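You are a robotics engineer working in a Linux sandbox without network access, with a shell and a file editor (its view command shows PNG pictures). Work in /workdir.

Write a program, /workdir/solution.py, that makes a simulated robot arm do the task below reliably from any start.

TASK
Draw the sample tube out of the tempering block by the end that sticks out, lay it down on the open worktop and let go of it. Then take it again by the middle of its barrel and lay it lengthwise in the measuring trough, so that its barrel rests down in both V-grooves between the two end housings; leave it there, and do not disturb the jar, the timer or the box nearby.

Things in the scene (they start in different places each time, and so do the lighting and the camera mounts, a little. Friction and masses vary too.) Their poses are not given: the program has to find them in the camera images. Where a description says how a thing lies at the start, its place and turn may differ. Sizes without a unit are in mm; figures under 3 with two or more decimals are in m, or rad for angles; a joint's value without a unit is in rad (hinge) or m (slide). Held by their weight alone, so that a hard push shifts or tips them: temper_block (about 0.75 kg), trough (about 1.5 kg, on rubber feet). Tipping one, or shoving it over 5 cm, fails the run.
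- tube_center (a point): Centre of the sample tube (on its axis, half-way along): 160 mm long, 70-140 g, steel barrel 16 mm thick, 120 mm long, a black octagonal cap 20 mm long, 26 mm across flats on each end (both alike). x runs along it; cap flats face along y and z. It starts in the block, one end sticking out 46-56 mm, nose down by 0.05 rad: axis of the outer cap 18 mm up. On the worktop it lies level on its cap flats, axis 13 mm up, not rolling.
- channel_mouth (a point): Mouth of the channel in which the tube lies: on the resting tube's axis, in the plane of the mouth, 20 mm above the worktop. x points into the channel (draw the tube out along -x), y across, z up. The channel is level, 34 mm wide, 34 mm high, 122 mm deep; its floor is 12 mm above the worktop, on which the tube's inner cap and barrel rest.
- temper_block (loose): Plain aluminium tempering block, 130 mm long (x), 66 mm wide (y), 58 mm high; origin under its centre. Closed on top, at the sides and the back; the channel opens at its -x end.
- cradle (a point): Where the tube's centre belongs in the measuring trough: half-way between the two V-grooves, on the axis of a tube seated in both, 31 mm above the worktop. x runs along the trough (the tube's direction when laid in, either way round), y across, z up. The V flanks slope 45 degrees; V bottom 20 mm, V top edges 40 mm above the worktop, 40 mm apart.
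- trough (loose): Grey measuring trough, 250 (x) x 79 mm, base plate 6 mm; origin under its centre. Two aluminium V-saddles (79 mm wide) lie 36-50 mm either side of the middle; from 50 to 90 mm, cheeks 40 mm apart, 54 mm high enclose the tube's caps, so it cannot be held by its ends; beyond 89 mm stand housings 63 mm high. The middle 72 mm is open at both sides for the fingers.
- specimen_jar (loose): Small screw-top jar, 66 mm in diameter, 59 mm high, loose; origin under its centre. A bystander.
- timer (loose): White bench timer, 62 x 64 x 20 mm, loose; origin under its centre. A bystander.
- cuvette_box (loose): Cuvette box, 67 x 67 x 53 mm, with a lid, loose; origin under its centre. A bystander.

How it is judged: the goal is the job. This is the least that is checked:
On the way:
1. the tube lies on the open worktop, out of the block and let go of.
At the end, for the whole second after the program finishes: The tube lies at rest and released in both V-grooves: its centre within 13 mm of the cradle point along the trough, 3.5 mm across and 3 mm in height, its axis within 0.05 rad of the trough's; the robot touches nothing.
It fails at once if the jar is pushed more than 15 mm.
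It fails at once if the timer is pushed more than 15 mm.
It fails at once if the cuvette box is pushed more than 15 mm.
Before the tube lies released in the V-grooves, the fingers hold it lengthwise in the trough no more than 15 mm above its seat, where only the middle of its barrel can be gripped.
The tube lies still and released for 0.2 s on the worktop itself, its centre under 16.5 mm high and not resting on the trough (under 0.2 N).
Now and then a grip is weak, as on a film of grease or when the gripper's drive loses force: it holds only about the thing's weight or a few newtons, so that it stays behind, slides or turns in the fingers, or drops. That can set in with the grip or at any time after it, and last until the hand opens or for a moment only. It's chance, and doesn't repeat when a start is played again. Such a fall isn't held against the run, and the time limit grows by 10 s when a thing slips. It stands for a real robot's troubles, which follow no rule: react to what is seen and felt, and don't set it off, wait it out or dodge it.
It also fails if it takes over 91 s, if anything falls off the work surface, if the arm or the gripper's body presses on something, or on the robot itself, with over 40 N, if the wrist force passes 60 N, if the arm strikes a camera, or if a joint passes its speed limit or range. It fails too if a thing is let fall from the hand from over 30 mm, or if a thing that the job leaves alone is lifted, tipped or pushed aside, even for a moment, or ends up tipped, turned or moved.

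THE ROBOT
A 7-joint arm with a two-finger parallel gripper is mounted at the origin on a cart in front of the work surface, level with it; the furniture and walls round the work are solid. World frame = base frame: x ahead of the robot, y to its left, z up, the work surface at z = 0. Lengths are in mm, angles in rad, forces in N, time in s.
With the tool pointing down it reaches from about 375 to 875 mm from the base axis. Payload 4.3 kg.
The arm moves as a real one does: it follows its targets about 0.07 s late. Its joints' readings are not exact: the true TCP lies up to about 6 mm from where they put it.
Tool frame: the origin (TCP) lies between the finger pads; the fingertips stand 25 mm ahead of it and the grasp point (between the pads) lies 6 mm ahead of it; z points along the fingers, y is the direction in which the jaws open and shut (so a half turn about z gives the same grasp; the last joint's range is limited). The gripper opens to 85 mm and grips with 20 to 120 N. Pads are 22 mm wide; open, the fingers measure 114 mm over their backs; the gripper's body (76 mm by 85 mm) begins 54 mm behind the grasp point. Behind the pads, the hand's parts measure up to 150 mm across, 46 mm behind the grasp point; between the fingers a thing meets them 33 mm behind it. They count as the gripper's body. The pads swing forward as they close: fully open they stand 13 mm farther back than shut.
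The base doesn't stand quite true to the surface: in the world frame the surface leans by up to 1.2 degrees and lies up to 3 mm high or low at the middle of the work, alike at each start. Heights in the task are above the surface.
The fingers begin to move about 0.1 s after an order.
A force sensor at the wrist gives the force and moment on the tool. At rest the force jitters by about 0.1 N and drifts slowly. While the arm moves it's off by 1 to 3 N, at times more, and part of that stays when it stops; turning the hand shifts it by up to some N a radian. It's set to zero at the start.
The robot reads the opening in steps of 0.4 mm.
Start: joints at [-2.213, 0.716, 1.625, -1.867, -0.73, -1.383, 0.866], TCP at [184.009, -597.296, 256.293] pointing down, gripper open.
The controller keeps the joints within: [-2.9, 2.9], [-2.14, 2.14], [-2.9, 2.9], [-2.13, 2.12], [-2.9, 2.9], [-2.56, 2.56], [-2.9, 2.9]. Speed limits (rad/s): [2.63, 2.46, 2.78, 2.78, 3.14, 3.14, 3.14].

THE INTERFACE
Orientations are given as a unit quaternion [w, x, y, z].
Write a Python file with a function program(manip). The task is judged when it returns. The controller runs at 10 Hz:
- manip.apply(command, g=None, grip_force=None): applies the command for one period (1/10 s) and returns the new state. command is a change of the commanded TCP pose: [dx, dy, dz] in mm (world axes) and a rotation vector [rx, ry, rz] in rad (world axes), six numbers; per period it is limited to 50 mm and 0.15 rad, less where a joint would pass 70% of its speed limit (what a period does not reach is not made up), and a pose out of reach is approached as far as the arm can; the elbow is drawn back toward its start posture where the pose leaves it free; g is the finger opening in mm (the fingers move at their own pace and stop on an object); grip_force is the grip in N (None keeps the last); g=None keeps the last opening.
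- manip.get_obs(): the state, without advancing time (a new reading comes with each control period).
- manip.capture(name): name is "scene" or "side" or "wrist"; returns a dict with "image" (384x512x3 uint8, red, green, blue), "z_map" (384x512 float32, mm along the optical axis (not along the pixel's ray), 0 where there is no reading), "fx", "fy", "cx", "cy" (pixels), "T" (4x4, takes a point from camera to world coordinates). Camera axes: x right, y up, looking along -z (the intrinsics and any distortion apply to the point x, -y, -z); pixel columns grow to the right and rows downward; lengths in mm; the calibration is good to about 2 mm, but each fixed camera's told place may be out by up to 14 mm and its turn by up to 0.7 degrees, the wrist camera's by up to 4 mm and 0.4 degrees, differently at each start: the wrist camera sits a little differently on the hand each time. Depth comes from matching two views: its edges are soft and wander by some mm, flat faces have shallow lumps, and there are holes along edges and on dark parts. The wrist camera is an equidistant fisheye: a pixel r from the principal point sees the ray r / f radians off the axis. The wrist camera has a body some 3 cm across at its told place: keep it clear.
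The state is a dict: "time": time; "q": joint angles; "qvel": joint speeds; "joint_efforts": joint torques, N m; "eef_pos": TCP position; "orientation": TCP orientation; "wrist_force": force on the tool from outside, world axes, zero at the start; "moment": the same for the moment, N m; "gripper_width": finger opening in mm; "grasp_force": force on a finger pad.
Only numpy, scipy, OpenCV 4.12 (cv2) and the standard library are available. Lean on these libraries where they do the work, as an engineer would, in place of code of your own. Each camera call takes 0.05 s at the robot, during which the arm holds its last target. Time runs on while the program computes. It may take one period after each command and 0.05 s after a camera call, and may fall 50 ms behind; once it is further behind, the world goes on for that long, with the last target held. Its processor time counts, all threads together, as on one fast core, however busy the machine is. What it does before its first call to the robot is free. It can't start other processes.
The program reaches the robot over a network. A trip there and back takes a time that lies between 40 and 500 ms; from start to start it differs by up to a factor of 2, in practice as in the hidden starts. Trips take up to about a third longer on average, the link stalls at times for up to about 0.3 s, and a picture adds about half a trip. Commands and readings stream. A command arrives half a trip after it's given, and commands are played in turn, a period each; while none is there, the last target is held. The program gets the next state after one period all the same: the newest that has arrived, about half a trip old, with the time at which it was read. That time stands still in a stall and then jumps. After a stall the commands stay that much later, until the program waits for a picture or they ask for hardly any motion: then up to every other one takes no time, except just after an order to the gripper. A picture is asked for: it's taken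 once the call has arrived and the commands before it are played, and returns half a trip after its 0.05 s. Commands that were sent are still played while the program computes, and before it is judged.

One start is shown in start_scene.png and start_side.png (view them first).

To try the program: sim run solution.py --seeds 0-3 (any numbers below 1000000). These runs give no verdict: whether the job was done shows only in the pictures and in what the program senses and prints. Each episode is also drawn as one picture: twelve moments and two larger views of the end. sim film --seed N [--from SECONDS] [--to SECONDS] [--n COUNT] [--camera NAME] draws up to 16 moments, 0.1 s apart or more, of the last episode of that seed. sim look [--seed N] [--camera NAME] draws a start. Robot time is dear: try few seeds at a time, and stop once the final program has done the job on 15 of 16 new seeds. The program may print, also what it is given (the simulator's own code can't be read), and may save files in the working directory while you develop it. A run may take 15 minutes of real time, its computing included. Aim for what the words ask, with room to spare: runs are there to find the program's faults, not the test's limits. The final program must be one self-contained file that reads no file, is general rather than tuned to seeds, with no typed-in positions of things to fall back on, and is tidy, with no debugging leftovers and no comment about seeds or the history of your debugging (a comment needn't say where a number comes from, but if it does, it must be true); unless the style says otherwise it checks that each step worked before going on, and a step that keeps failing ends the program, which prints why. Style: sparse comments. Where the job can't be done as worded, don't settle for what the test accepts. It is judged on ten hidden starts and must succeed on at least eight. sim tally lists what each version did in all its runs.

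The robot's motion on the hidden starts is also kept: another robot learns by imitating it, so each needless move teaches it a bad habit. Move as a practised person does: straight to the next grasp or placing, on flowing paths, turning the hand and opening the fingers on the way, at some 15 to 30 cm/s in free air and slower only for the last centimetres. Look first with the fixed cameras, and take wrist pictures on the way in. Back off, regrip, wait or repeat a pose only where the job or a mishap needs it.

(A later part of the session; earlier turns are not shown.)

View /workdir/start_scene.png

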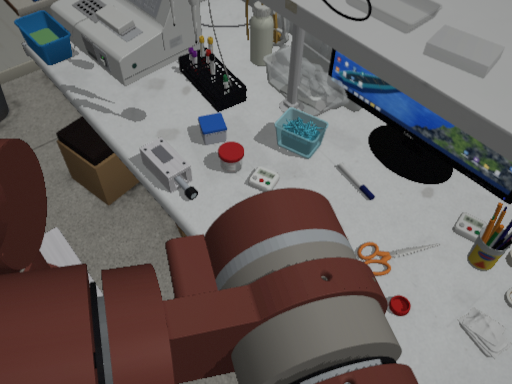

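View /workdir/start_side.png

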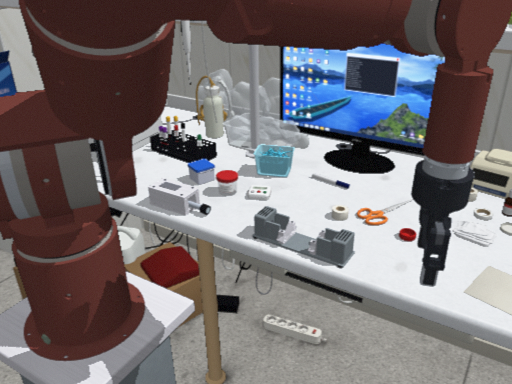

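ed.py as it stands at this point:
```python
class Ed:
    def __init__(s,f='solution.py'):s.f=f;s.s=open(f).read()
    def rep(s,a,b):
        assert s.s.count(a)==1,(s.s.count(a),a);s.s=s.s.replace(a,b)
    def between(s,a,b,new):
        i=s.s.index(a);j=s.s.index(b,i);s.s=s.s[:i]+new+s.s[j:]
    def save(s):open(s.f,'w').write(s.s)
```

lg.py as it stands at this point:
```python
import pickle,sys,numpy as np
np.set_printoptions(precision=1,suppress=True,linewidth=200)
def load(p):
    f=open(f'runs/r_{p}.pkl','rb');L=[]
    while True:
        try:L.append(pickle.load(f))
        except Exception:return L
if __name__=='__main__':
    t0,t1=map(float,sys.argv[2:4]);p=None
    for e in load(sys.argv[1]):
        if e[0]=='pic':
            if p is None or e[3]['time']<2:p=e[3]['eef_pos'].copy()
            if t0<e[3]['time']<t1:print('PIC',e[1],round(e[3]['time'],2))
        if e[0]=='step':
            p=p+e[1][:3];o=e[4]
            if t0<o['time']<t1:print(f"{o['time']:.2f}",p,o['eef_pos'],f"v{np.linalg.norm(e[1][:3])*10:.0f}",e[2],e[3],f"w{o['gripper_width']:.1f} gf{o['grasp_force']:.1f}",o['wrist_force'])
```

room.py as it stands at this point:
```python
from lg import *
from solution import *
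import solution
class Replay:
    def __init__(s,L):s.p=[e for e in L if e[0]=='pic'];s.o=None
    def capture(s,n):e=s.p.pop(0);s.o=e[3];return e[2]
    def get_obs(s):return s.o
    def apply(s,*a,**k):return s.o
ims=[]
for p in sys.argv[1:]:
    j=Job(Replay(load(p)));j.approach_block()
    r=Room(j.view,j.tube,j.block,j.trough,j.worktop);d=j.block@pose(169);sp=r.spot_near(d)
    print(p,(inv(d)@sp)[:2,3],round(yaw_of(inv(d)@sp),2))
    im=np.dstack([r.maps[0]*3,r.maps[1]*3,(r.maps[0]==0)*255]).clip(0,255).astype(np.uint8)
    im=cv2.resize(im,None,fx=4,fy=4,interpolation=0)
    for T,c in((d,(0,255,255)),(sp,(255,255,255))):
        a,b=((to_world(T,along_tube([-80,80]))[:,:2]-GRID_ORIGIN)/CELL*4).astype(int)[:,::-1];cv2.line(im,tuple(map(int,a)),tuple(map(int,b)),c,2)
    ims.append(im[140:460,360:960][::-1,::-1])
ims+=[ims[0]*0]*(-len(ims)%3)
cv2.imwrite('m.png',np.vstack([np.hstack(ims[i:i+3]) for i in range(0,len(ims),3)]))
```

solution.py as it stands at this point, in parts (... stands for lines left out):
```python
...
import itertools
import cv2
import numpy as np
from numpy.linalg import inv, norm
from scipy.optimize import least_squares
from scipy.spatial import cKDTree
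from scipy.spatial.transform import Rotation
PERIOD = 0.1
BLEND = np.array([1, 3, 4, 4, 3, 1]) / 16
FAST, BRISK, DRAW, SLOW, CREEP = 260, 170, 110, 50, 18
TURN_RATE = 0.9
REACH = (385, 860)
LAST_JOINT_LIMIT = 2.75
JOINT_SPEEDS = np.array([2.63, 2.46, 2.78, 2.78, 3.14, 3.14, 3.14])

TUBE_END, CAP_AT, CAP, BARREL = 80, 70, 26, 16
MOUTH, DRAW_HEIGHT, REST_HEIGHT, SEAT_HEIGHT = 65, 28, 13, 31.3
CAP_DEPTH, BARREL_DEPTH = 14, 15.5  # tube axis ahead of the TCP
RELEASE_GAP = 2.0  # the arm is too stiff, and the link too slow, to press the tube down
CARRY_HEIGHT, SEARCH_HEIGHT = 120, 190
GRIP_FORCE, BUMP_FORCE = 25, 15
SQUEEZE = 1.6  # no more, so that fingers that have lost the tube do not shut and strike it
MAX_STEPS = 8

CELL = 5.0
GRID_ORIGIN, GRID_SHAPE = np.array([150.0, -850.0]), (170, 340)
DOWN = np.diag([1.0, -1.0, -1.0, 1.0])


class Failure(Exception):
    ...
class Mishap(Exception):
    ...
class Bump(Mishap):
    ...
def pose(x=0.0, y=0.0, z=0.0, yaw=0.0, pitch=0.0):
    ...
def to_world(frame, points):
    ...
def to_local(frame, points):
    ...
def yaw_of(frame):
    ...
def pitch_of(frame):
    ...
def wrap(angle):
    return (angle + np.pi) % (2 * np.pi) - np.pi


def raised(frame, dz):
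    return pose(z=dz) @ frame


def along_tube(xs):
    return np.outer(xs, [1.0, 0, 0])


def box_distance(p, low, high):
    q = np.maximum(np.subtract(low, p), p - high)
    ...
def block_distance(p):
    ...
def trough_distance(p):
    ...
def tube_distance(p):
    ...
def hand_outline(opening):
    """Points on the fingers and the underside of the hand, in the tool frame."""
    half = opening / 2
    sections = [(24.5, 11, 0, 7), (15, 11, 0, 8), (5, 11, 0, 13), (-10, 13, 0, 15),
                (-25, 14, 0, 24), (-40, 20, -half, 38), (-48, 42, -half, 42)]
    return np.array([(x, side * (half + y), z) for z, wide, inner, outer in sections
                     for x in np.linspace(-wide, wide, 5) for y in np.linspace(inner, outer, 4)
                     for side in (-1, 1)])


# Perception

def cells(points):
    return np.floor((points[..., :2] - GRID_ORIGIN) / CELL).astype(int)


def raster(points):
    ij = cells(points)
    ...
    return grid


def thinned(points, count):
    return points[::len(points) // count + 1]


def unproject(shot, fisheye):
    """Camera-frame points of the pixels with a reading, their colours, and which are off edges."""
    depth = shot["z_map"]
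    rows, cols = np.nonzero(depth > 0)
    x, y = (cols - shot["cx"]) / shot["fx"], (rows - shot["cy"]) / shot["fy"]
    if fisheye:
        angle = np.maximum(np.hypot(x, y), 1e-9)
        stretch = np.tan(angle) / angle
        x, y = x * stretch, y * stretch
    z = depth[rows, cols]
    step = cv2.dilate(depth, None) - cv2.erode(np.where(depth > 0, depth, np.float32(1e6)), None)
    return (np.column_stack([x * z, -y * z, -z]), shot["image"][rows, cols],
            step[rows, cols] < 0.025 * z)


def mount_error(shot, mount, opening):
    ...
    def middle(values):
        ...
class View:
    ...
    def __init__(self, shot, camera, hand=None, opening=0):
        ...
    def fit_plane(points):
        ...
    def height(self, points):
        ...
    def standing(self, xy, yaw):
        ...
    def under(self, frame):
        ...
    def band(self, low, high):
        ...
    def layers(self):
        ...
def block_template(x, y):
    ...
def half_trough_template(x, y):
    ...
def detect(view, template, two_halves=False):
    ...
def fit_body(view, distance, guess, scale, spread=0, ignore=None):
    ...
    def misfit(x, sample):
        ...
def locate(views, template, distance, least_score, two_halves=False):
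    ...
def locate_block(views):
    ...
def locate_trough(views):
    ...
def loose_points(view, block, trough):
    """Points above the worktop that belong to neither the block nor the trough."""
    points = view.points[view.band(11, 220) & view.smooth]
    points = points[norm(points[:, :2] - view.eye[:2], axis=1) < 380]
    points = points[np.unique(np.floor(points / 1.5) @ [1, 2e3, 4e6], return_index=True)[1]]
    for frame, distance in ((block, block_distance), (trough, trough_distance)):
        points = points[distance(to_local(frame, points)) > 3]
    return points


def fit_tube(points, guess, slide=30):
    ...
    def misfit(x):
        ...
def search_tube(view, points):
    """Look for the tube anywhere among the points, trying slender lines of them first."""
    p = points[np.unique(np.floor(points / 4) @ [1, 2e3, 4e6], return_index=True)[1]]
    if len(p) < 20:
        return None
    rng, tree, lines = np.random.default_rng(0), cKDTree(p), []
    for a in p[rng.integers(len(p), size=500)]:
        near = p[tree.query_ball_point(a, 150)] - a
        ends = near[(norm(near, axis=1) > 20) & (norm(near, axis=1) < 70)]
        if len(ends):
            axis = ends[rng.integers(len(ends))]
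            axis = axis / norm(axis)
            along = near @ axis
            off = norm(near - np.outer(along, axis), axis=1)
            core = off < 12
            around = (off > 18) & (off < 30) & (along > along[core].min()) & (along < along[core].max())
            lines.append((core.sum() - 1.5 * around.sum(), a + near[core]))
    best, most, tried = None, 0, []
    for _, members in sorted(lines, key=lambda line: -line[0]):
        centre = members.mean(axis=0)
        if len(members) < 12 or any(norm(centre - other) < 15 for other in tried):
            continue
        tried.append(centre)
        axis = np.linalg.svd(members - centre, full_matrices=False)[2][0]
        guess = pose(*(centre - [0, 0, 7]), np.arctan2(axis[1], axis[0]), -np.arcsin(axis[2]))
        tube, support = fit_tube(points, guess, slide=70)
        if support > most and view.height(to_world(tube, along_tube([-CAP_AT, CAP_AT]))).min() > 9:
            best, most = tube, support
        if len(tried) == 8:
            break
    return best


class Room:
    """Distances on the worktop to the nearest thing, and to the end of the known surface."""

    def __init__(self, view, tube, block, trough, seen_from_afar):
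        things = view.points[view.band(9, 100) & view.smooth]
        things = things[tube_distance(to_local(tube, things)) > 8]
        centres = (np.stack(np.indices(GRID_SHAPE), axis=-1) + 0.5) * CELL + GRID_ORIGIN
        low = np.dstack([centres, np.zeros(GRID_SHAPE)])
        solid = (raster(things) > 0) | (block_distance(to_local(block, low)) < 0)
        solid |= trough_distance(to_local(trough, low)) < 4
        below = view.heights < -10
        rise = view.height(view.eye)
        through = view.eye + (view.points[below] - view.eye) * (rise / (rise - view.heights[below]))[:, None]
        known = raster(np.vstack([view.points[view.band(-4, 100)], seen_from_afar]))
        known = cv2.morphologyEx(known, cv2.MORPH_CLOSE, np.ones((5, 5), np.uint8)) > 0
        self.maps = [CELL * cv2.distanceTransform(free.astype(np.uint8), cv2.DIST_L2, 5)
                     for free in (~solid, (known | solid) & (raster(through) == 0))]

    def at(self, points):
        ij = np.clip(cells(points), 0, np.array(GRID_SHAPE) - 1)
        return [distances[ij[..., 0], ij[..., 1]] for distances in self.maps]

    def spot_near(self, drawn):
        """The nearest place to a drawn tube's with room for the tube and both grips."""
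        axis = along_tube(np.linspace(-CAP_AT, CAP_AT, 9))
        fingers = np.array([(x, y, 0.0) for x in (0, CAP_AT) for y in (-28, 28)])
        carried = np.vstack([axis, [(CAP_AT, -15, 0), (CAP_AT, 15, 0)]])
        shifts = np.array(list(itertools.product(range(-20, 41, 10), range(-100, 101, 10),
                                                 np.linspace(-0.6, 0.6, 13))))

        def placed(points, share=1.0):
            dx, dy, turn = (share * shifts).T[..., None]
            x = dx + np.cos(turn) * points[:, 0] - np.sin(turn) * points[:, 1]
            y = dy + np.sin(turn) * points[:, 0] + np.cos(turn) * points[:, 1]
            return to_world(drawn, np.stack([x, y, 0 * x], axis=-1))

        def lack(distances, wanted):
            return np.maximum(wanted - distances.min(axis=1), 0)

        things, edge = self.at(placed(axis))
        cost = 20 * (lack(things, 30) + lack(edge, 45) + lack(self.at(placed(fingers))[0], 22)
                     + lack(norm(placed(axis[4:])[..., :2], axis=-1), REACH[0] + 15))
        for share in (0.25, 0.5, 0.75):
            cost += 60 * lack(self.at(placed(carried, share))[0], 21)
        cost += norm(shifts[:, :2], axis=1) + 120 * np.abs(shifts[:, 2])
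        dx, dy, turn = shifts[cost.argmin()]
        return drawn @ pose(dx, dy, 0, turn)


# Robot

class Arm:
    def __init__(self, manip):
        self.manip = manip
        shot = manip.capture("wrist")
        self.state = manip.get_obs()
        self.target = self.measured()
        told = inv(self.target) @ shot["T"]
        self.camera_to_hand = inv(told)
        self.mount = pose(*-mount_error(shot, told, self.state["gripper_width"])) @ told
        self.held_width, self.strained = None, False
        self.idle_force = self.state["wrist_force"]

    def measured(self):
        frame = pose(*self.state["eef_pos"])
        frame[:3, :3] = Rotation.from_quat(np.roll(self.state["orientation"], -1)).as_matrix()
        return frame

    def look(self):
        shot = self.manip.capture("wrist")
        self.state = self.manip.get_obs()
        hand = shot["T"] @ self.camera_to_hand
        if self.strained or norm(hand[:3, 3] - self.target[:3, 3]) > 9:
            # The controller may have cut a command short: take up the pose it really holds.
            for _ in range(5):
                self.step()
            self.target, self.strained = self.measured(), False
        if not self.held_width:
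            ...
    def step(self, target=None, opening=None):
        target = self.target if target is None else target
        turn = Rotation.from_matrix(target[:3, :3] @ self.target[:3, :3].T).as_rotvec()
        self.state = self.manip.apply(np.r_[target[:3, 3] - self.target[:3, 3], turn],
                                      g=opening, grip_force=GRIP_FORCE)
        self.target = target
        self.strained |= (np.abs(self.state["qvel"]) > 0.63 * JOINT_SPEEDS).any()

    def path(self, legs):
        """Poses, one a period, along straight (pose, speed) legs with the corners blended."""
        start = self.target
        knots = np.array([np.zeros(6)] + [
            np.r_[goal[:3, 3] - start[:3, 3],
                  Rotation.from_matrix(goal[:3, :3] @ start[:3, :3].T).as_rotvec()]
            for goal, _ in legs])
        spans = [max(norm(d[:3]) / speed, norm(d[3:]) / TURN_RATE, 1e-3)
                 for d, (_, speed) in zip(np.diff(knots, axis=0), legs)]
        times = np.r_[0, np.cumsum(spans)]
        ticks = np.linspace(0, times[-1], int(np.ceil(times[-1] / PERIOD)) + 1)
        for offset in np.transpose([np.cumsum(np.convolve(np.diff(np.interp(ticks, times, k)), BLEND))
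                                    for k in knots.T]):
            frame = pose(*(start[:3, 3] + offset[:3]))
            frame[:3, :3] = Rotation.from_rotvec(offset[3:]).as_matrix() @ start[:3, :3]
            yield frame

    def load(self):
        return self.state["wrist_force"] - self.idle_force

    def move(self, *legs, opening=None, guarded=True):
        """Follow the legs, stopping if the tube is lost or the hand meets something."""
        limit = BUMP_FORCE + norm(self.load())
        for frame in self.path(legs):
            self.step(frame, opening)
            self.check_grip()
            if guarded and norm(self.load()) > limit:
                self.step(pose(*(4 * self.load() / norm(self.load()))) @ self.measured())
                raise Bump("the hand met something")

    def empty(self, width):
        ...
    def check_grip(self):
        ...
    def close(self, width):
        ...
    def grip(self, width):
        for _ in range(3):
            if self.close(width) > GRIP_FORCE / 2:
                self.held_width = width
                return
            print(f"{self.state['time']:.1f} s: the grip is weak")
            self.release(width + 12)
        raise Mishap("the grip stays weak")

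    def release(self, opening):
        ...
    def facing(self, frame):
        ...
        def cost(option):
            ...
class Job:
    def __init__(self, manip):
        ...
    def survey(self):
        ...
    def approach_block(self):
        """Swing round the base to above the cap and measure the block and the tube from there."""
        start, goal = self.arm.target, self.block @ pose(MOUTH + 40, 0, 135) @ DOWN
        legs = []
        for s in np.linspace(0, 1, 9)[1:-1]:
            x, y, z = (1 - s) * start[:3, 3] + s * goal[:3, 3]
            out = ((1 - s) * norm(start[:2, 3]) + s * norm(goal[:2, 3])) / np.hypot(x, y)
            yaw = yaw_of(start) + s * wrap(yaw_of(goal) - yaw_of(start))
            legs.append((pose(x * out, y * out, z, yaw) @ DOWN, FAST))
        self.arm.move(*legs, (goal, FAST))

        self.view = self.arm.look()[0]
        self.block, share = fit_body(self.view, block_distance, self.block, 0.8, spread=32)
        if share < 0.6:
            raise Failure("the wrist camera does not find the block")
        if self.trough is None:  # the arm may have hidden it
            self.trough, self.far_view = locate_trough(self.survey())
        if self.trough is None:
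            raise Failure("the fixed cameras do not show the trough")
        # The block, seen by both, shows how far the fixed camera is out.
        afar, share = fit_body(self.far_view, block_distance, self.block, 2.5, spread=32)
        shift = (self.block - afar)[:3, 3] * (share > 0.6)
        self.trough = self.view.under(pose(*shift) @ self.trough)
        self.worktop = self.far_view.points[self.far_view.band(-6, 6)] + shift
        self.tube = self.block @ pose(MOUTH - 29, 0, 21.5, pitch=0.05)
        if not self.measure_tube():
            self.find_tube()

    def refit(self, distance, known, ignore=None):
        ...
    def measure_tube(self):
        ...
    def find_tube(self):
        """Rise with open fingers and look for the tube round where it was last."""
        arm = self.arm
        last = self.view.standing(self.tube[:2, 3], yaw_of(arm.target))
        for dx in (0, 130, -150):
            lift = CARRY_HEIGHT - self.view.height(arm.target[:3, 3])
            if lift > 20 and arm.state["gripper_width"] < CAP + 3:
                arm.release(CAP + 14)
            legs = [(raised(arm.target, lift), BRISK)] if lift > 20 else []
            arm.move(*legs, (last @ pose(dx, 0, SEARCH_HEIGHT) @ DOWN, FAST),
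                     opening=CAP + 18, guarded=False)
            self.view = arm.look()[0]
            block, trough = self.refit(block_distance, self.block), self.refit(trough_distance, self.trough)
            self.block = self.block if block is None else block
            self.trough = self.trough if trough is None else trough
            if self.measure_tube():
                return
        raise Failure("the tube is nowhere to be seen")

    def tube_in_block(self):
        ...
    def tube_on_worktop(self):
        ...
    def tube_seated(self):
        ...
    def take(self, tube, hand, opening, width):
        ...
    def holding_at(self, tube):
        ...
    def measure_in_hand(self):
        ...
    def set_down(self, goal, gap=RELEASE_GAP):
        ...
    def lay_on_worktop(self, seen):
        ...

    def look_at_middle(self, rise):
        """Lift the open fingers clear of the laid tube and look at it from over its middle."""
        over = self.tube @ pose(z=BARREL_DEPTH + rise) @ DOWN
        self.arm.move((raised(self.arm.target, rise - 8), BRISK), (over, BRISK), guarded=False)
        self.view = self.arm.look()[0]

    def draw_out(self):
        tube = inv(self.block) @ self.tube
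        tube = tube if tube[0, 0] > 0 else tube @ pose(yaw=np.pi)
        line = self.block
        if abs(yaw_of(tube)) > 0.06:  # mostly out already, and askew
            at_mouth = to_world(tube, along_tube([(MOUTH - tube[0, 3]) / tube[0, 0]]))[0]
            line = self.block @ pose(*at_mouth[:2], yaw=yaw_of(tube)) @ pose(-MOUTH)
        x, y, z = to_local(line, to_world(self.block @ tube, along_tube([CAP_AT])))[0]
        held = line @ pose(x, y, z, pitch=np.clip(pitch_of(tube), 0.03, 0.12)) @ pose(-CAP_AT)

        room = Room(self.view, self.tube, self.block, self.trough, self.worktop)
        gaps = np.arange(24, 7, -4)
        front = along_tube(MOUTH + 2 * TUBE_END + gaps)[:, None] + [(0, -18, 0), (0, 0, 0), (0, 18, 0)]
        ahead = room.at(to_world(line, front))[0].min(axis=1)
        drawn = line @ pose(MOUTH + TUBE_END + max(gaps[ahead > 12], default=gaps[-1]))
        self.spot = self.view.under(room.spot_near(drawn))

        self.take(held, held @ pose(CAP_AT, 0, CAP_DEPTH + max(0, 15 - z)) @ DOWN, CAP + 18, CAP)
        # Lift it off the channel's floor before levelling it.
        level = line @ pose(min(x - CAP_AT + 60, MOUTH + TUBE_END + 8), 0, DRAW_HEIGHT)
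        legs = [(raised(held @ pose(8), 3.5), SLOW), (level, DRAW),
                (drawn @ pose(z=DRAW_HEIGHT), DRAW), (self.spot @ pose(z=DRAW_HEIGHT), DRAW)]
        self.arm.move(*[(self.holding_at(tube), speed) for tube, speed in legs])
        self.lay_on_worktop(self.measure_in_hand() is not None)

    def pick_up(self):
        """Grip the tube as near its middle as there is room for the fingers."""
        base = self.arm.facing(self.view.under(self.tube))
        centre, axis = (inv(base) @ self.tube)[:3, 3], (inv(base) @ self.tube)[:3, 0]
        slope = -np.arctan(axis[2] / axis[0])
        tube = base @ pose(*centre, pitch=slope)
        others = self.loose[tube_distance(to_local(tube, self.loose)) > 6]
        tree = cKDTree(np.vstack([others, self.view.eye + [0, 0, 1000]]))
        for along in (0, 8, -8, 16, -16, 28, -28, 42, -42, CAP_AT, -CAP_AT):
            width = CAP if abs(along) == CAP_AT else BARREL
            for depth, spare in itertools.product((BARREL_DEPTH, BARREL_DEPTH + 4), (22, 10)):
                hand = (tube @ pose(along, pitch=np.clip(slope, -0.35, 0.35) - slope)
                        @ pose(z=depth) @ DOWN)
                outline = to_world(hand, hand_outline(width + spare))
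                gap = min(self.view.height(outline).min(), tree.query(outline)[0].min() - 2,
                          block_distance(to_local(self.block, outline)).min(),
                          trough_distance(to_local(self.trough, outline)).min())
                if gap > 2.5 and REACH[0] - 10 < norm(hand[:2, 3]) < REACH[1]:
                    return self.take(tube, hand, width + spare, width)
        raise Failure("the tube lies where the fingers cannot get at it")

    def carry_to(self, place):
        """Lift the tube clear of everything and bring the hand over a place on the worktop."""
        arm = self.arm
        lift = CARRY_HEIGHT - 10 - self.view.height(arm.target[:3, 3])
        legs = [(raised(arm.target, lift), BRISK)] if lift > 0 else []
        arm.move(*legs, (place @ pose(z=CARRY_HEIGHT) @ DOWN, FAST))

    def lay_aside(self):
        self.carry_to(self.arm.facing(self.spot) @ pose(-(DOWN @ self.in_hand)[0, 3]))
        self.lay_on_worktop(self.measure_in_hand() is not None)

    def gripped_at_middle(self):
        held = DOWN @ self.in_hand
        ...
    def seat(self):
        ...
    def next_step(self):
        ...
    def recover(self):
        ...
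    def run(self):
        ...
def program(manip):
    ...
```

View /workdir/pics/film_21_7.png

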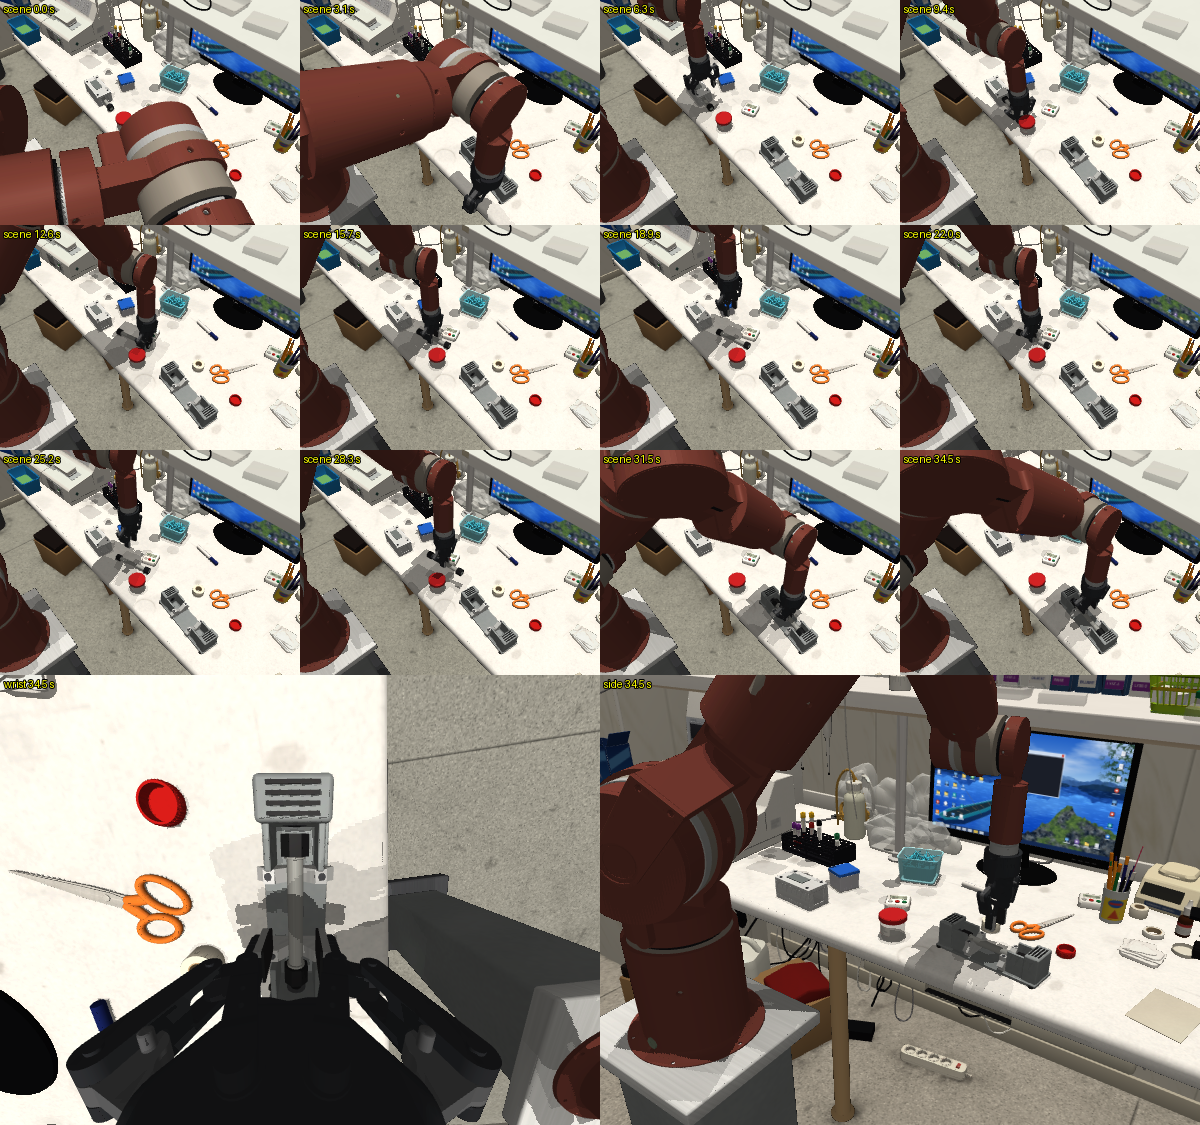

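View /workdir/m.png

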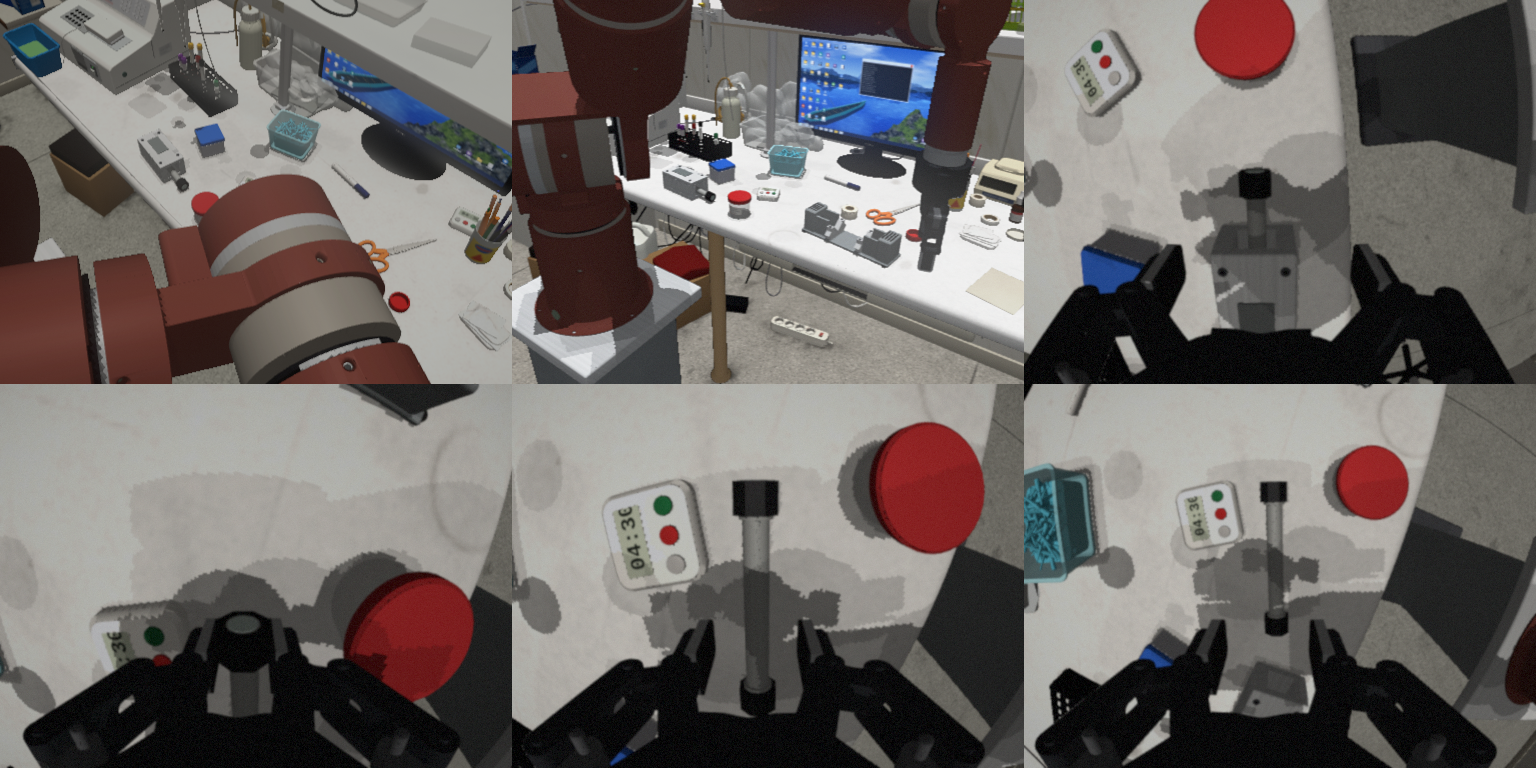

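```bash
cd /workdir; mkdir -p looks; time (seq 8 67 | xargs -P 1 -I{} sh -c 'p=$(sim look --seed {} --camera side | sed "s/picture: //"); cp $p looks/{}.png'); python - <<'E'
import cv2,numpy as np
ims=[]
for s in range(8,68):
    im=cv2.imread(f'looks/{s}.png')[140:280,110:400].copy();cv2.putText(im,str(s),(2,132),0,.5,(0,255,255),2);ims.append(im)
cv2.imwrite('m.png',np.vstack([np.hstack(ims[i:i+6]) for i in range(0,60,6)]))
E
```

View /workdir/m.png

```text

real	11m19.217s
user	0m6.760s
sys	0m3.335s
```

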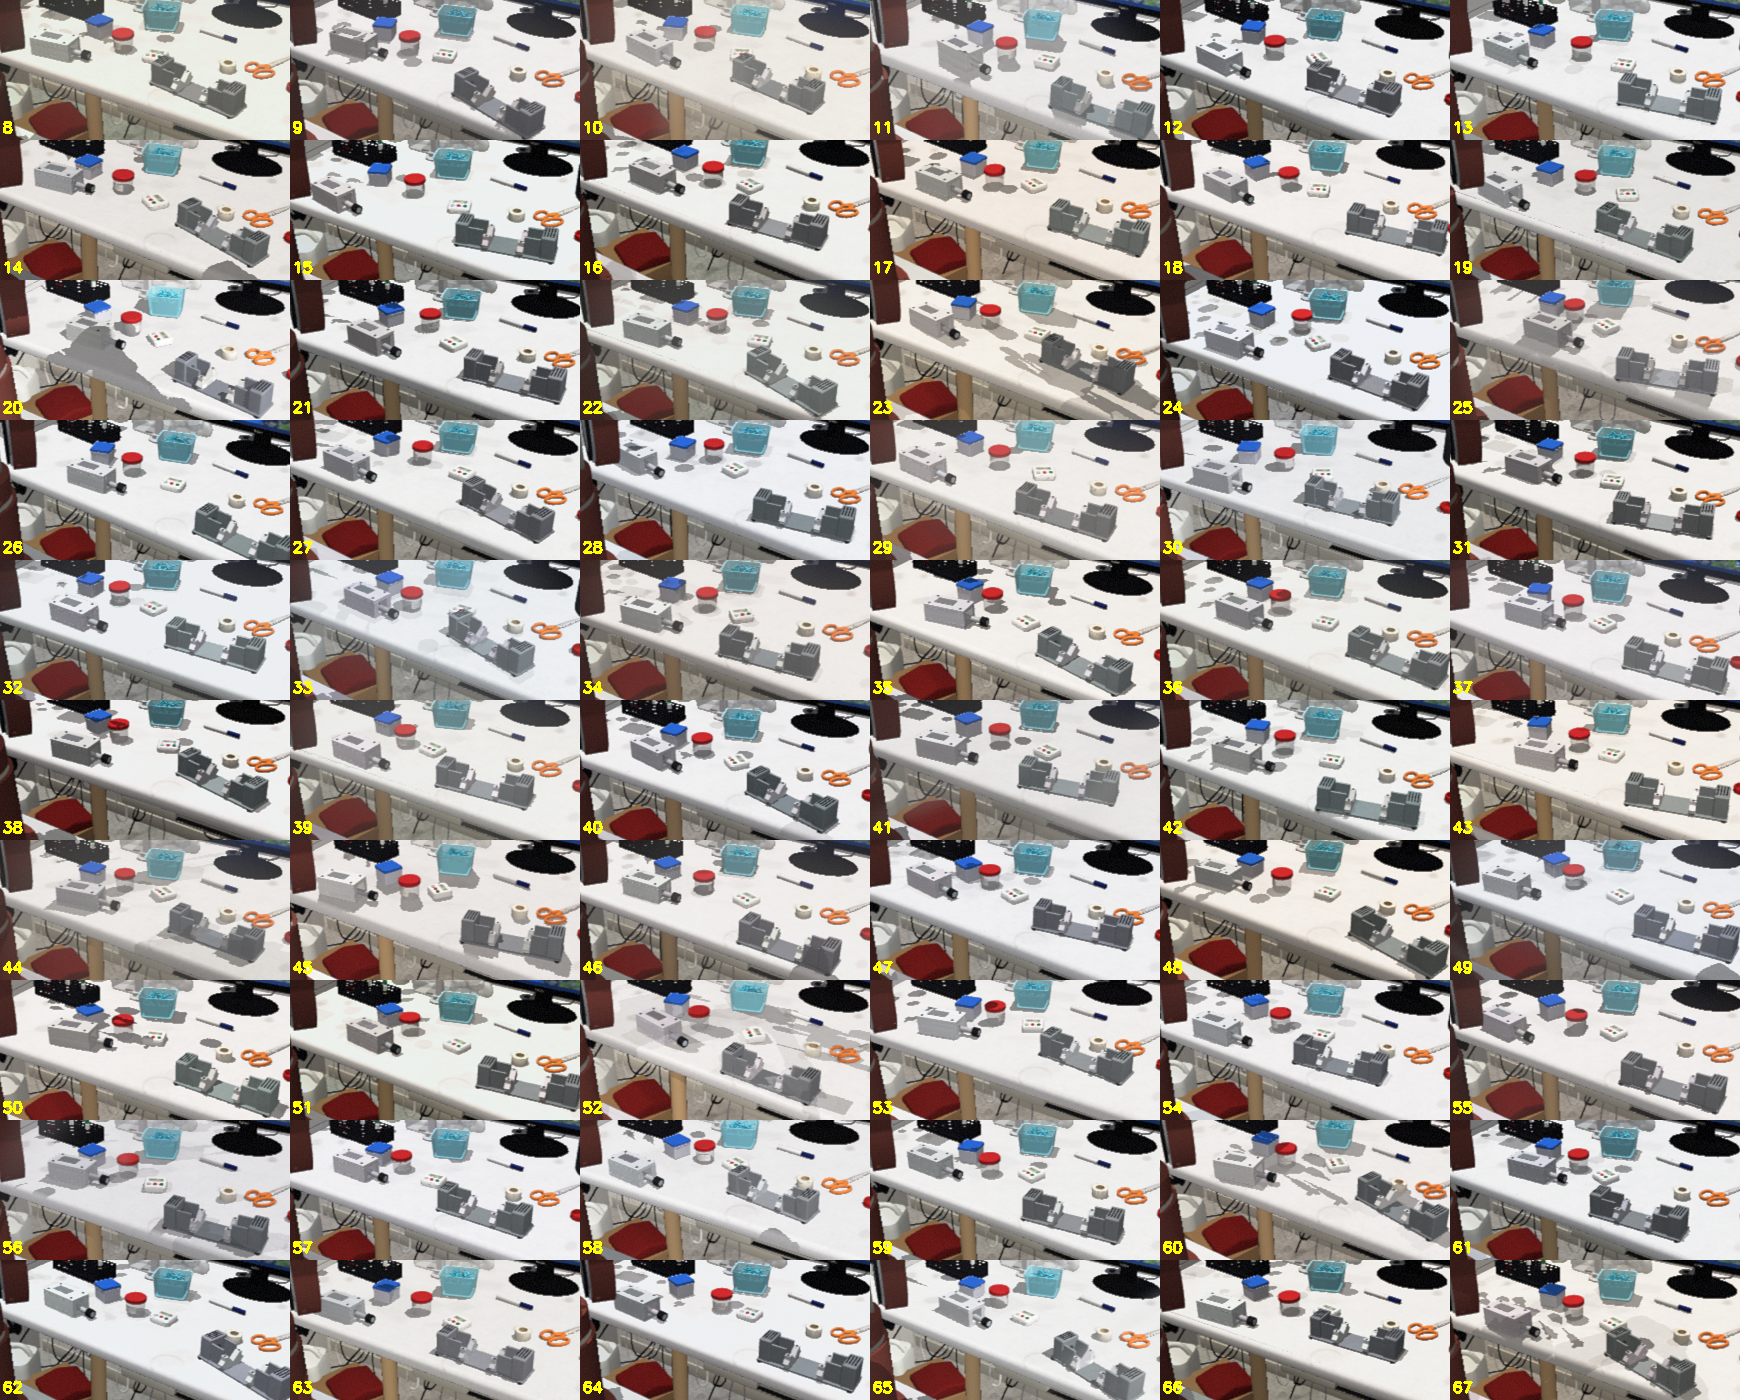

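```bash
cd /workdir; p=$(sim look --seed 7 --camera side | sed "s/picture: //"); cp $p m.png; cat > j7.py <<'E'
exec(open('room.py').read().split('ims=[]')[0])
j=Job(Replay(load(1960)));j.approach_block()
p=to_local(j.block,j.view.points[j.view.band(50,70)&j.view.smooth]);p=p[(p[:,0]>120)&(abs(p[:,1])<70)]
print('lid from mouth',p[:,0].min()-65,p[:,0].max()-65,p[:,1].min(),p[:,1].max(),np.median(p[:,2]))
p=to_local(j.block,j.view.points[j.view.band(12,30)&j.view.smooth]);p=p[(p[:,0]>130)&(p[:,1]>60)&(p[:,1]<200)]
print('timer',p[:,0].min()-65,p[:,0].max()-65,p[:,1].min(),p[:,1].max())
print((inv(j.block)@j.trough)[:3,3]-[65,0,0])
E
python j7.py
```

View /workdir/m.png

```text
lid from mouth 125.36892825172086 179.51944403212715 -30.342785865289223 32.00533888287107 59.23324846849543
timer 109.18166959423704 184.35325867139915 97.92317419239605 171.9694620901174
[465.   76.5   0. ]
```

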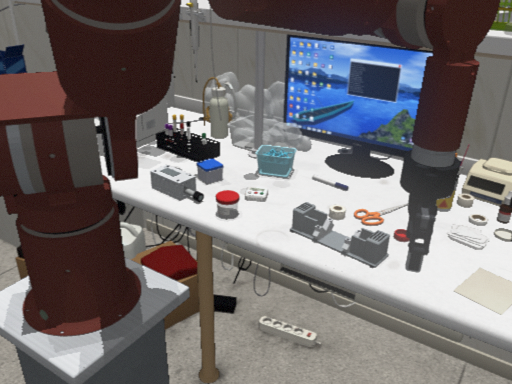

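```bash
cd /workdir; cat > ol.py <<'E'
exec(open('room.py').read().split('ims=[]')[0])
X=np.load('X.npy')
for run in (1960,1891):
  P=[e for e in load(run) if e[0]=='pic'];m=pose(*-mount_error(P[2][2],X,85.35))@X
  for e in P[4:8]:
    p,_,sm=unproject(e[2],True);p=to_world(m,p)[sm];w=e[3]['gripper_width'];p=p[(abs(p[:,0])<24)&(p[:,2]<24)&(abs(p[:,1])>w/2)&(abs(p[:,1])<85)&(p[:,0]>3)]
    print(round(w),[(z,round(np.percentile(abs(q[:,1]),99)-w/2),round(np.percentile(q[:,0],95))) for z in range(20,-60,-5) if len(q:=p[abs(p[:,2]-z)<2.5])>10])
E
python ol.py
```

```text
25 [(20, 44, 23), (15, 41, 23), (10, 39, 12), (5, 39, 12), (0, 12, 11), (-5, 13, 11), (-10, 35, 22), (-15, 72, 23), (-20, 72, 23), (-25, 30, 13), (-30, 33, 13), (-35, 35, 13), (-40, 38, 17), (-45, 41, 18), (-50, 43, 18), (-55, 44, 18)]
44 [(15, 11, 12), (10, 12, 11), (5, 12, 11), (0, 12, 12), (-5, 12, 12), (-10, 12, 11), (-15, 5, 11), (-20, 21, 14), (-25, 25, 14), (-30, 30, 13), (-35, 32, 13), (-40, 34, 13), (-45, 36, 17), (-50, 37, 18), (-55, 38, 17)]
44 [(15, 10, 11), (10, 12, 11), (5, 12, 11), (0, 12, 12), (-5, 12, 12), (-10, 6, 11), (-15, 6, 11), (-20, 20, 14), (-25, 26, 14), (-30, 30, 13), (-35, 33, 13), (-40, 34, 13), (-45, 35, 18), (-50, 37, 17), (-55, 38, 17)]
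44 [(15, 11, 11), (10, 12, 11), (5, 12, 11), (0, 11, 12), (-5, 12, 12), (-10, 6, 12), (-15, 6, 11), (-20, 20, 14), (-25, 25, 14), (-30, 30, 13), (-35, 33, 13), (-40, 34, 13), (-45, 36, 17), (-50, 37, 17), (-55, 38, 17)]
25 [(20, 6, 12), (15, 12, 11), (10, 13, 12), (5, 12, 11), (0, 12, 12), (-5, 12, 12), (-10, 6, 12), (-15, 7, 12), (-20, 24, 14), (-25, 31, 14), (-30, 32, 13), (-35, 36, 13), (-40, 38, 17), (-45, 40, 18), (-50, 42, 18), (-55, 45, 18)]
44 [(15, 12, 11), (10, 12, 11), (5, 12, 11), (0, 12, 11), (-5, 12, 11), (-10, 6, 12), (-15, 5, 11), (-20, 20, 14), (-25, 24, 14), (-30, 30, 13), (-35, 32, 13), (-40, 34, 13), (-45, 35, 17), (-50, 37, 18), (-55, 38, 18)]
15 [(15, 11, 12), (10, 12, 12), (5, 12, 12), (0, 12, 12), (-5, 12, 12), (-10, 6, 11), (-15, 11, 12), (-20, 20, 14), (-25, 31, 13), (-30, 33, 13), (-35, 37, 13), (-40, 41, 17), (-45, 43, 18), (-50, 46, 18), (-55, 49, 18)]
34 [(15, 11, 12), (10, 12, 11), (5, 12, 11), (0, 12, 12), (-5, 12, 11), (-10, 6, 12), (-15, 5, 12), (-20, 20, 14), (-25, 29, 13), (-30, 31, 13), (-35, 34, 13), (-40, 36, 13), (-45, 38, 18), (-50, 39, 18), (-55, 41, 18)]
```

```bash
cd /workdir; python - <<'E'
from ed import Ed
e=Ed()
e.rep("MOUTH, DRAW_HEIGHT, REST_HEIGHT, SEAT_HEIGHT = 65, 28, 13, 31.3","MOUTH, DRAW_HEIGHT, REST_HEIGHT, SEAT_HEIGHT = 65, 29, 13, 31.3")
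e.rep("MAX_STEPS = 8","MARGIN = 7\nMAX_STEPS = 8")
e.rep("""    sections = [(24.5, 11, 0, 7), (15, 11, 0, 8), (5, 11, 0, 13), (-10, 13, 0, 15),
                (-25, 14, 0, 24), (-40, 20, -half, 38), (-48, 42, -half, 42)]
""","""    sections = [(24.5, 11, 0, 7), (15, 11, 0, 12), (0, 11, 0, 12), (-15, 12, 0, 13), (-20, 14, 0, 24),
                (-25, 14, 0, 31), (-32, 14, -half, 35), (-40, 18, -half, 40), (-48, 42, -half, 44)]
""")
e.rep("""# Perception
""",'''def tube_outline():
    rings = [(x, 14) for x in (-80, -70, -60, 60, 70, 80)] + [(x, 8) for x in range(-50, 51, 10)]
    return np.array([(x, r * np.cos(a), r * np.sin(a)) for x, r in rings for a in np.arange(8) * np.pi / 4])


def leaving_channel(line, depth, swing, tilt):
    """The tube with its inner end this deep, angled by these shares of the channel's play."""
    offset = max(-3, 3 - 0.3 * depth)
    slope = 10.5 / max(depth, 35)
    return (line @ pose(MOUTH - depth, swing * offset, DRAW_HEIGHT + tilt * offset,
                        np.arctan(swing * slope), -np.arctan(tilt * slope)) @ pose(TUBE_END))


# Perception
''')
e.rep("def unproject(",'''def one_per_voxel(points, size):
    return points[np.unique(np.floor(points / size) @ [1, 2e3, 4e6], return_index=True)[1]]


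def unproject(''')
e.rep("""    points = points[norm(points[:, :2] - view.eye[:2], axis=1) < 380]
    points = points[np.unique(np.floor(points / 1.5) @ [1, 2e3, 4e6], return_index=True)[1]]
""","""    points = one_per_voxel(points[norm(points[:, :2] - view.eye[:2], axis=1) < 380], 1.5)
""")
e.rep("p = points[np.unique(np.floor(points / 4) @ [1, 2e3, 4e6], return_index=True)[1]]","p = one_per_voxel(points, 4)")
e.between("class Room:","# Robot",'''class Room:
    """The free space in front of the block."""

    def __init__(self, view, loose, tube, block, trough, seen_from_afar):
        self.block, self.trough = block, trough
        things = one_per_voxel(loose[tube_distance(to_local(tube, loose)) > 8], 2)
        things = things[cKDTree(things).query_ball_point(things, 6, return_length=True) > 8]
        heights = view.height(things)
        self.columns = cKDTree(np.vstack([things[heights > drop] - [0, 0, drop] for drop in range(0, 100, 4)]),
                               balanced_tree=False, compact_nodes=False)

        centres = (np.stack(np.indices(GRID_SHAPE), axis=-1) + 0.5) * CELL + GRID_ORIGIN
        low = np.dstack([centres, np.zeros(GRID_SHAPE)])
        solid = ((raster(things) > 0) | (block_distance(to_local(block, low)) < 0)
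                 | (trough_distance(to_local(trough, low)) < 4))
        below, rise = view.heights < -10, view.height(view.eye)
        beyond_edge = view.eye + (view.points[below] - view.eye) * (rise / (rise - view.heights[below, None]))
        known = raster(np.vstack([view.points[view.band(-4, 100)], seen_from_afar]))
        known = cv2.morphologyEx(known, cv2.MORPH_CLOSE, np.ones((5, 5), np.uint8)) > 0
        self.to_things, self.to_edge = (CELL * cv2.distanceTransform(free.astype(np.uint8), cv2.DIST_L2, 5)
                                        for free in (~solid, (known | solid) & (raster(beyond_edge) == 0)))

    def gap(self, frames, outline, with_block=False):
        """The least distance to anything of an outline placed at each of the frames."""
        points = np.vstack([to_world(frame, outline) for frame in frames])
        return min(self.columns.query(points, distance_upper_bound=20)[0].min() - 1.5,
                   trough_distance(to_local(self.trough, points)).min() - 4,
                   block_distance(to_local(self.block, points)).min() if with_block else np.inf)

    def way_out(self, line, depth, outline):
        """The straightest way out of the channel that keeps the margin, or else the most of it."""
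        shares = (0, 0.4, 0.7, 1, 1.2)
        options = itertools.product(shares + tuple(-s for s in shares[1:]), shares, (24, 16, 8))
        best = (-np.inf, None, False)
        for swing, tilt, clear in sorted(options, key=lambda o: abs(o[0]) + 1.2 * o[1] - o[2] / 50):
            way = [leaving_channel(line, d, swing, tilt) for d in (70, 50, 35, 20, 0, -clear)
                   if d < depth - 15 or d < 0]
            gap = self.gap(way, outline)
            if gap > best[0] + 0.5:
                best = (gap, way, bool(swing or tilt))
            if gap >= MARGIN:
                break
        if best[0] < 1:
            raise Failure("there is no room to draw the tube out without touching something")
        return best[1:]

    def spot_near(self, drawn):
        """The nearest place to a drawn tube's with room for the tube and both grips."""
        axis = along_tube(np.linspace(-CAP_AT, CAP_AT, 9))
        fingers = np.array([(x, y, 0.0) for x in (0, CAP_AT / 2, CAP_AT) for y in (-33, 33)])
        shifts = np.array(list(itertools.product(range(-30, 41, 10), range(-120, 121, 10),
                                                 np.linspace(-0.6, 0.6, 13))))
        dx, dy, turn = shifts.T[..., None]

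        def placed(points):
            x = dx + np.cos(turn) * points[:, 0] - np.sin(turn) * points[:, 1]
            y = dy + np.sin(turn) * points[:, 0] + np.cos(turn) * points[:, 1]
            return to_world(drawn, np.stack([x, y, 0 * x], axis=-1))

        def lack(distances, points, wanted):
            ij = np.clip(cells(placed(points)), 0, np.array(GRID_SHAPE) - 1)
            return np.maximum(wanted - distances[ij[..., 0], ij[..., 1]].min(axis=1), 0)

        too_near_base = np.maximum(REACH[0] + 15 - norm(placed(axis[4:])[..., :2], axis=-1).min(axis=1), 0)
        cost = (30 * (lack(self.to_things, axis, 30) + lack(self.to_things, fingers, 25))
                + 8 * (lack(self.to_edge, axis, 45) + too_near_base)
                + norm(shifts[:, :2], axis=1) + 120 * np.abs(shifts[:, 2]))
        x, y, yaw = shifts[cost.argmin()]
        return drawn @ pose(x, y, 0, yaw)


''')
e.rep("""def along_tube(""",'''def offset_between(start, goal):
    """Translation and rotation vector, in world axes."""
    return np.r_[goal[:3, 3] - start[:3, 3], Rotation.from_matrix(goal[:3, :3] @ start[:3, :3].T).as_rotvec()]


def offset_by(start, offset):
    frame = pose(*(start[:3, 3] + offset[:3]))
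    frame[:3, :3] = Rotation.from_rotvec(offset[3:]).as_matrix() @ start[:3, :3]
    return frame


def along_tube(''')
e.rep("""        turn = Rotation.from_matrix(target[:3, :3] @ self.target[:3, :3].T).as_rotvec()
        self.state = self.manip.apply(np.r_[target[:3, 3] - self.target[:3, 3], turn],
                                      g=opening, grip_force=GRIP_FORCE)
""","""        self.state = self.manip.apply(offset_between(self.target, target), g=opening, grip_force=GRIP_FORCE)
""")
e.between("        start = self.target\n        knots","        spans =","""        knots = np.array([np.zeros(6)] + [offset_between(self.target, goal) for goal, _ in legs])
""")
e.between("        for offset in np.transpose(","    def load(","""        offsets = [np.cumsum(np.convolve(np.diff(np.interp(ticks, times, k)), BLEND)) for k in knots.T]
        return [offset_by(self.target, offset) for offset in np.transpose(offsets)]

""")
e.rep("def move(self, *legs, opening=None, guarded=True):","def move(self, *legs, opening=None, guarded=True, lifting=False):")
e.rep("""        limit = BUMP_FORCE + norm(self.load())
""","""        limit, low = BUMP_FORCE + norm(self.load()), self.target[2, 3] + 15
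""")
e.rep("""            if guarded and norm""","""            if lifting and frame[2, 3] < low and self.state["grasp_force"] < GRIP_FORCE / 2:
                self.held_width = None
                raise Mishap("the grip has gone too weak to lift the tube")
            if guarded and norm""")
e.rep("""        lift = CARRY_HEIGHT - 10 - self.view.height(arm.target[:3, 3])
        legs = [(raised(arm.target, lift), BRISK)] if lift > 0 else []
        arm.move(*legs, (place @ pose(z=CARRY_HEIGHT) @ DOWN, FAST))
""","""        lift = CARRY_HEIGHT - 10 - self.view.height(arm.target[:3, 3])
        legs = [(raised(arm.target, lift), BRISK)] if lift > 0 else []
        arm.move(*legs, (place @ pose(z=CARRY_HEIGHT) @ DOWN, FAST), lifting=just_gripped)
""")
e.rep("def carry_to(self, place):","def carry_to(self, place, just_gripped):")
e.rep("def lay_aside(self):","def lay_aside(self, just_gripped):")
e.rep("pose(-(DOWN @ self.in_hand)[0, 3]))","pose(-(DOWN @ self.in_hand)[0, 3]), just_gripped)")
e.save()
E
python - <<'E'
from ed import Ed
e=Ed()
# simpler: the arm itself knows whether it is still at the pose where it gripped
e.rep("def carry_to(self, place, just_gripped):","def carry_to(self, place):")
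e.rep("def lay_aside(self, just_gripped):","def lay_aside(self):")
e.rep("[0, 3]), just_gripped)","[0, 3]))")
e.rep("lifting=just_gripped)","lifting=True)")
e.rep("limit, low = BUMP_FORCE + norm(self.load()), self.target[2, 3] + 15","limit = BUMP_FORCE + norm(self.load())")
e.rep("""if lifting and frame[2, 3] < low and self""","""if lifting and frame[2, 3] < self.gripped_at + 15 and self""")
e.rep("""                self.held_width = width
""","""                self.held_width, self.gripped_at = width, self.target[2, 3]
""")
e.rep("self.held_width, self.strained = None, False","self.held_width, self.gripped_at, self.strained = None, None, False")
e.rep("pose(MOUTH + 40, 0, 135)","pose(MOUTH + 58, 0, 148)")
e.between("    def draw_out(","    def pick_up(",'''    def plan_draw(self):
        """The tube's pose as it will be held, the hand's pose and opening, and the hand's legs."""
        tube = inv(self.block) @ self.tube
        tube = tube if tube[0, 0] > 0 else tube @ pose(yaw=np.pi)
        line = self.block
        if abs(yaw_of(tube)) > 0.06:  # mostly out already, and askew
            at_mouth = to_world(tube, along_tube([(MOUTH - tube[0, 3]) / tube[0, 0]]))[0]
            line = self.block @ pose(*at_mouth[:2], yaw=yaw_of(tube)) @ pose(-MOUTH)
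        x, y, z = to_local(line, to_world(self.block @ tube, along_tube([CAP_AT])))[0]
        held = line @ pose(x, y, z, pitch=np.clip(pitch_of(tube), 0.03, 0.12)) @ pose(-CAP_AT)
        grip = pose(CAP_AT, 0, CAP_DEPTH + max(0, 15 - z)) @ DOWN

        room = Room(self.view, self.loose, self.tube, self.block, self.trough, self.worktop)
        opening = next((w for w in (CAP + 18, CAP + 13)
                        if room.gap([held @ grip], hand_outline(w)) > MARGIN), CAP + 9)
        outline = np.vstack([tube_outline(), to_world(grip, hand_outline(CAP))])
        way, angled = room.way_out(line, MOUTH + TUBE_END + CAP_AT - x, outline)
        self.spot = self.view.under(room.spot_near(line @ pose(MOUTH + TUBE_END + 24)))

        # Lift it off the channel's floor before levelling it.
        legs = [(raised(held @ pose(8), 3.5) @ grip, SLOW)]
        legs += [(frame @ grip, SLOW * 0.8 if angled else DRAW) for frame in way]
        out, low = legs[-1][0], self.spot @ pose(z=DRAW_HEIGHT) @ grip
        sweep = [offset_by(out, s * offset_between(out, low)) @ inv(grip) for s in np.linspace(0.2, 1, 9)]
        if room.gap(sweep, outline, with_block=True) < MARGIN:
            legs += [(raised(out, 70), DRAW), (raised(low, 75), BRISK)]
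        return held, held @ grip, opening, legs + [(low, DRAW)]

    def draw_out(self):
        held, hand, opening, legs = self.plan_draw()
        self.take(held, hand, opening, CAP)
        self.arm.move(*legs)
        self.lay_on_worktop(self.measure_in_hand() is not None)

''')
e.between("        for dx in (0, 130, -150):","            self.view = arm.look()[0]",'''        for dx, height in ((0, CARRY_HEIGHT - 10), (100, SEARCH_HEIGHT), (-130, SEARCH_HEIGHT)):
            lift = CARRY_HEIGHT - 20 - self.view.height(arm.target[:3, 3])
            if lift > 0 and arm.state["gripper_width"] < CAP + 3:
                arm.release(round(arm.state["gripper_width"]) + 18)
            legs = [(raised(arm.target, lift), BRISK)] if lift > 0 else []
            arm.move(*legs, (last @ pose(dx, 0, height) @ DOWN, FAST),
                     opening=None if legs else CAP + 18, guarded=False)
''')
e.save()
E
cat > room.py <<'E'
from lg import *
from solution import *
import time
class Replay:
    def __init__(s,L):s.p=[e for e in L if e[0]=='pic'];s.o=None
    def capture(s,n):e=s.p.pop(0);s.o=e[3];return e[2]
    def get_obs(s):return s.o
    def apply(s,*a,**k):return s.o
def S(T):return np.r_[T[:3,3],yaw_of(T)*100,pitch_of(T)*100]
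ims=[]
keep={}
_w=Room.way_out
def w(s,line,d,o):
    keep['r']=s;r=_w(s,line,d,o);keep['gap']=s.gap(r[0],o);keep['way']=r[0];return r
Room.way_out=w
for p in sys.argv[1:]:
    j=Job(Replay(load(p)));j.approach_block();t=time.process_time()
    try:held,hand,op,legs=j.plan_draw()
    except Failure as f:print(p,f);continue
    r=keep['r'];print(p,'gap',round(keep['gap'],1),'open',op,'legs',len(legs),'end',S(inv(j.block)@keep['way'][-1]),'spot',S(inv(j.block)@j.spot),round(time.process_time()-t,2),r.columns.n)
    im=np.dstack([r.to_things*3,r.to_edge*3,(r.to_things==0)*255]).clip(0,255).astype(np.uint8)
    im=cv2.resize(im,None,fx=4,fy=4,interpolation=0)
    for T,c in((keep['way'][-1],(255,0,255)),(j.spot,(255,255,255))):
        a,b=((to_world(T,along_tube([-80,80]))[:,:2]-GRID_ORIGIN)/CELL*4).astype(int)[:,::-1];cv2.line(im,tuple(map(int,a)),tuple(map(int,b)),c,2)
    ims.append(im[140:460,360:960][::-1,::-1])
ims+=[ims[0]*0]*(-len(ims)%3)
cv2.imwrite('m.png',np.vstack([np.hstack(ims[i:i+3]) for i in range(0,len(ims),3)]))
E
OMP_NUM_THREADS=1 OPENBLAS_NUM_THREADS=1 python room.py 1960 1816 1847 1891 1770 1676 1675 1677
```

```text
1960 gap 1.1 open 44 legs 10 end [164.3   0.   68.3  -0.  -34.6] spot [149.  70.   0.   0.  -0.] 0.92 39284
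1816 gap 7.2 open 44 legs 10 end [153.   0.  29.   0.  -0.] spot [139.  60.   0.   0.   0.] 0.25 25483
1847 there is no room to draw the tube out without touching something
1891 gap 2.3 open 44 legs 8 end [164.3 -39.3  29.  -34.6  -0. ] spot [169.  10.   0.   0.  -0.] 0.81 33149
1770 gap 81.4 open 44 legs 8 end [169.  -0.  29.   0.  -0.] spot [169.   0.   0.   0.   0.] 0.22 29267
1676 gap 45.0 open 44 legs 8 end [169.   0.  29.  -0.  -0.] spot [169.   0.  -0.  -0.  -0.] 0.21 33089
1675 gap 179.9 open 44 legs 8 end [169.   0.  29.  -0.   0.] spot [169.   0.   0.   0.   0.] 0.3 60925
1677 gap 64.2 open 44 legs 8 end [169.   0.  29.   0.  -0.] spot [169.   0.   0.   0.   0.] 0.18 29772
```

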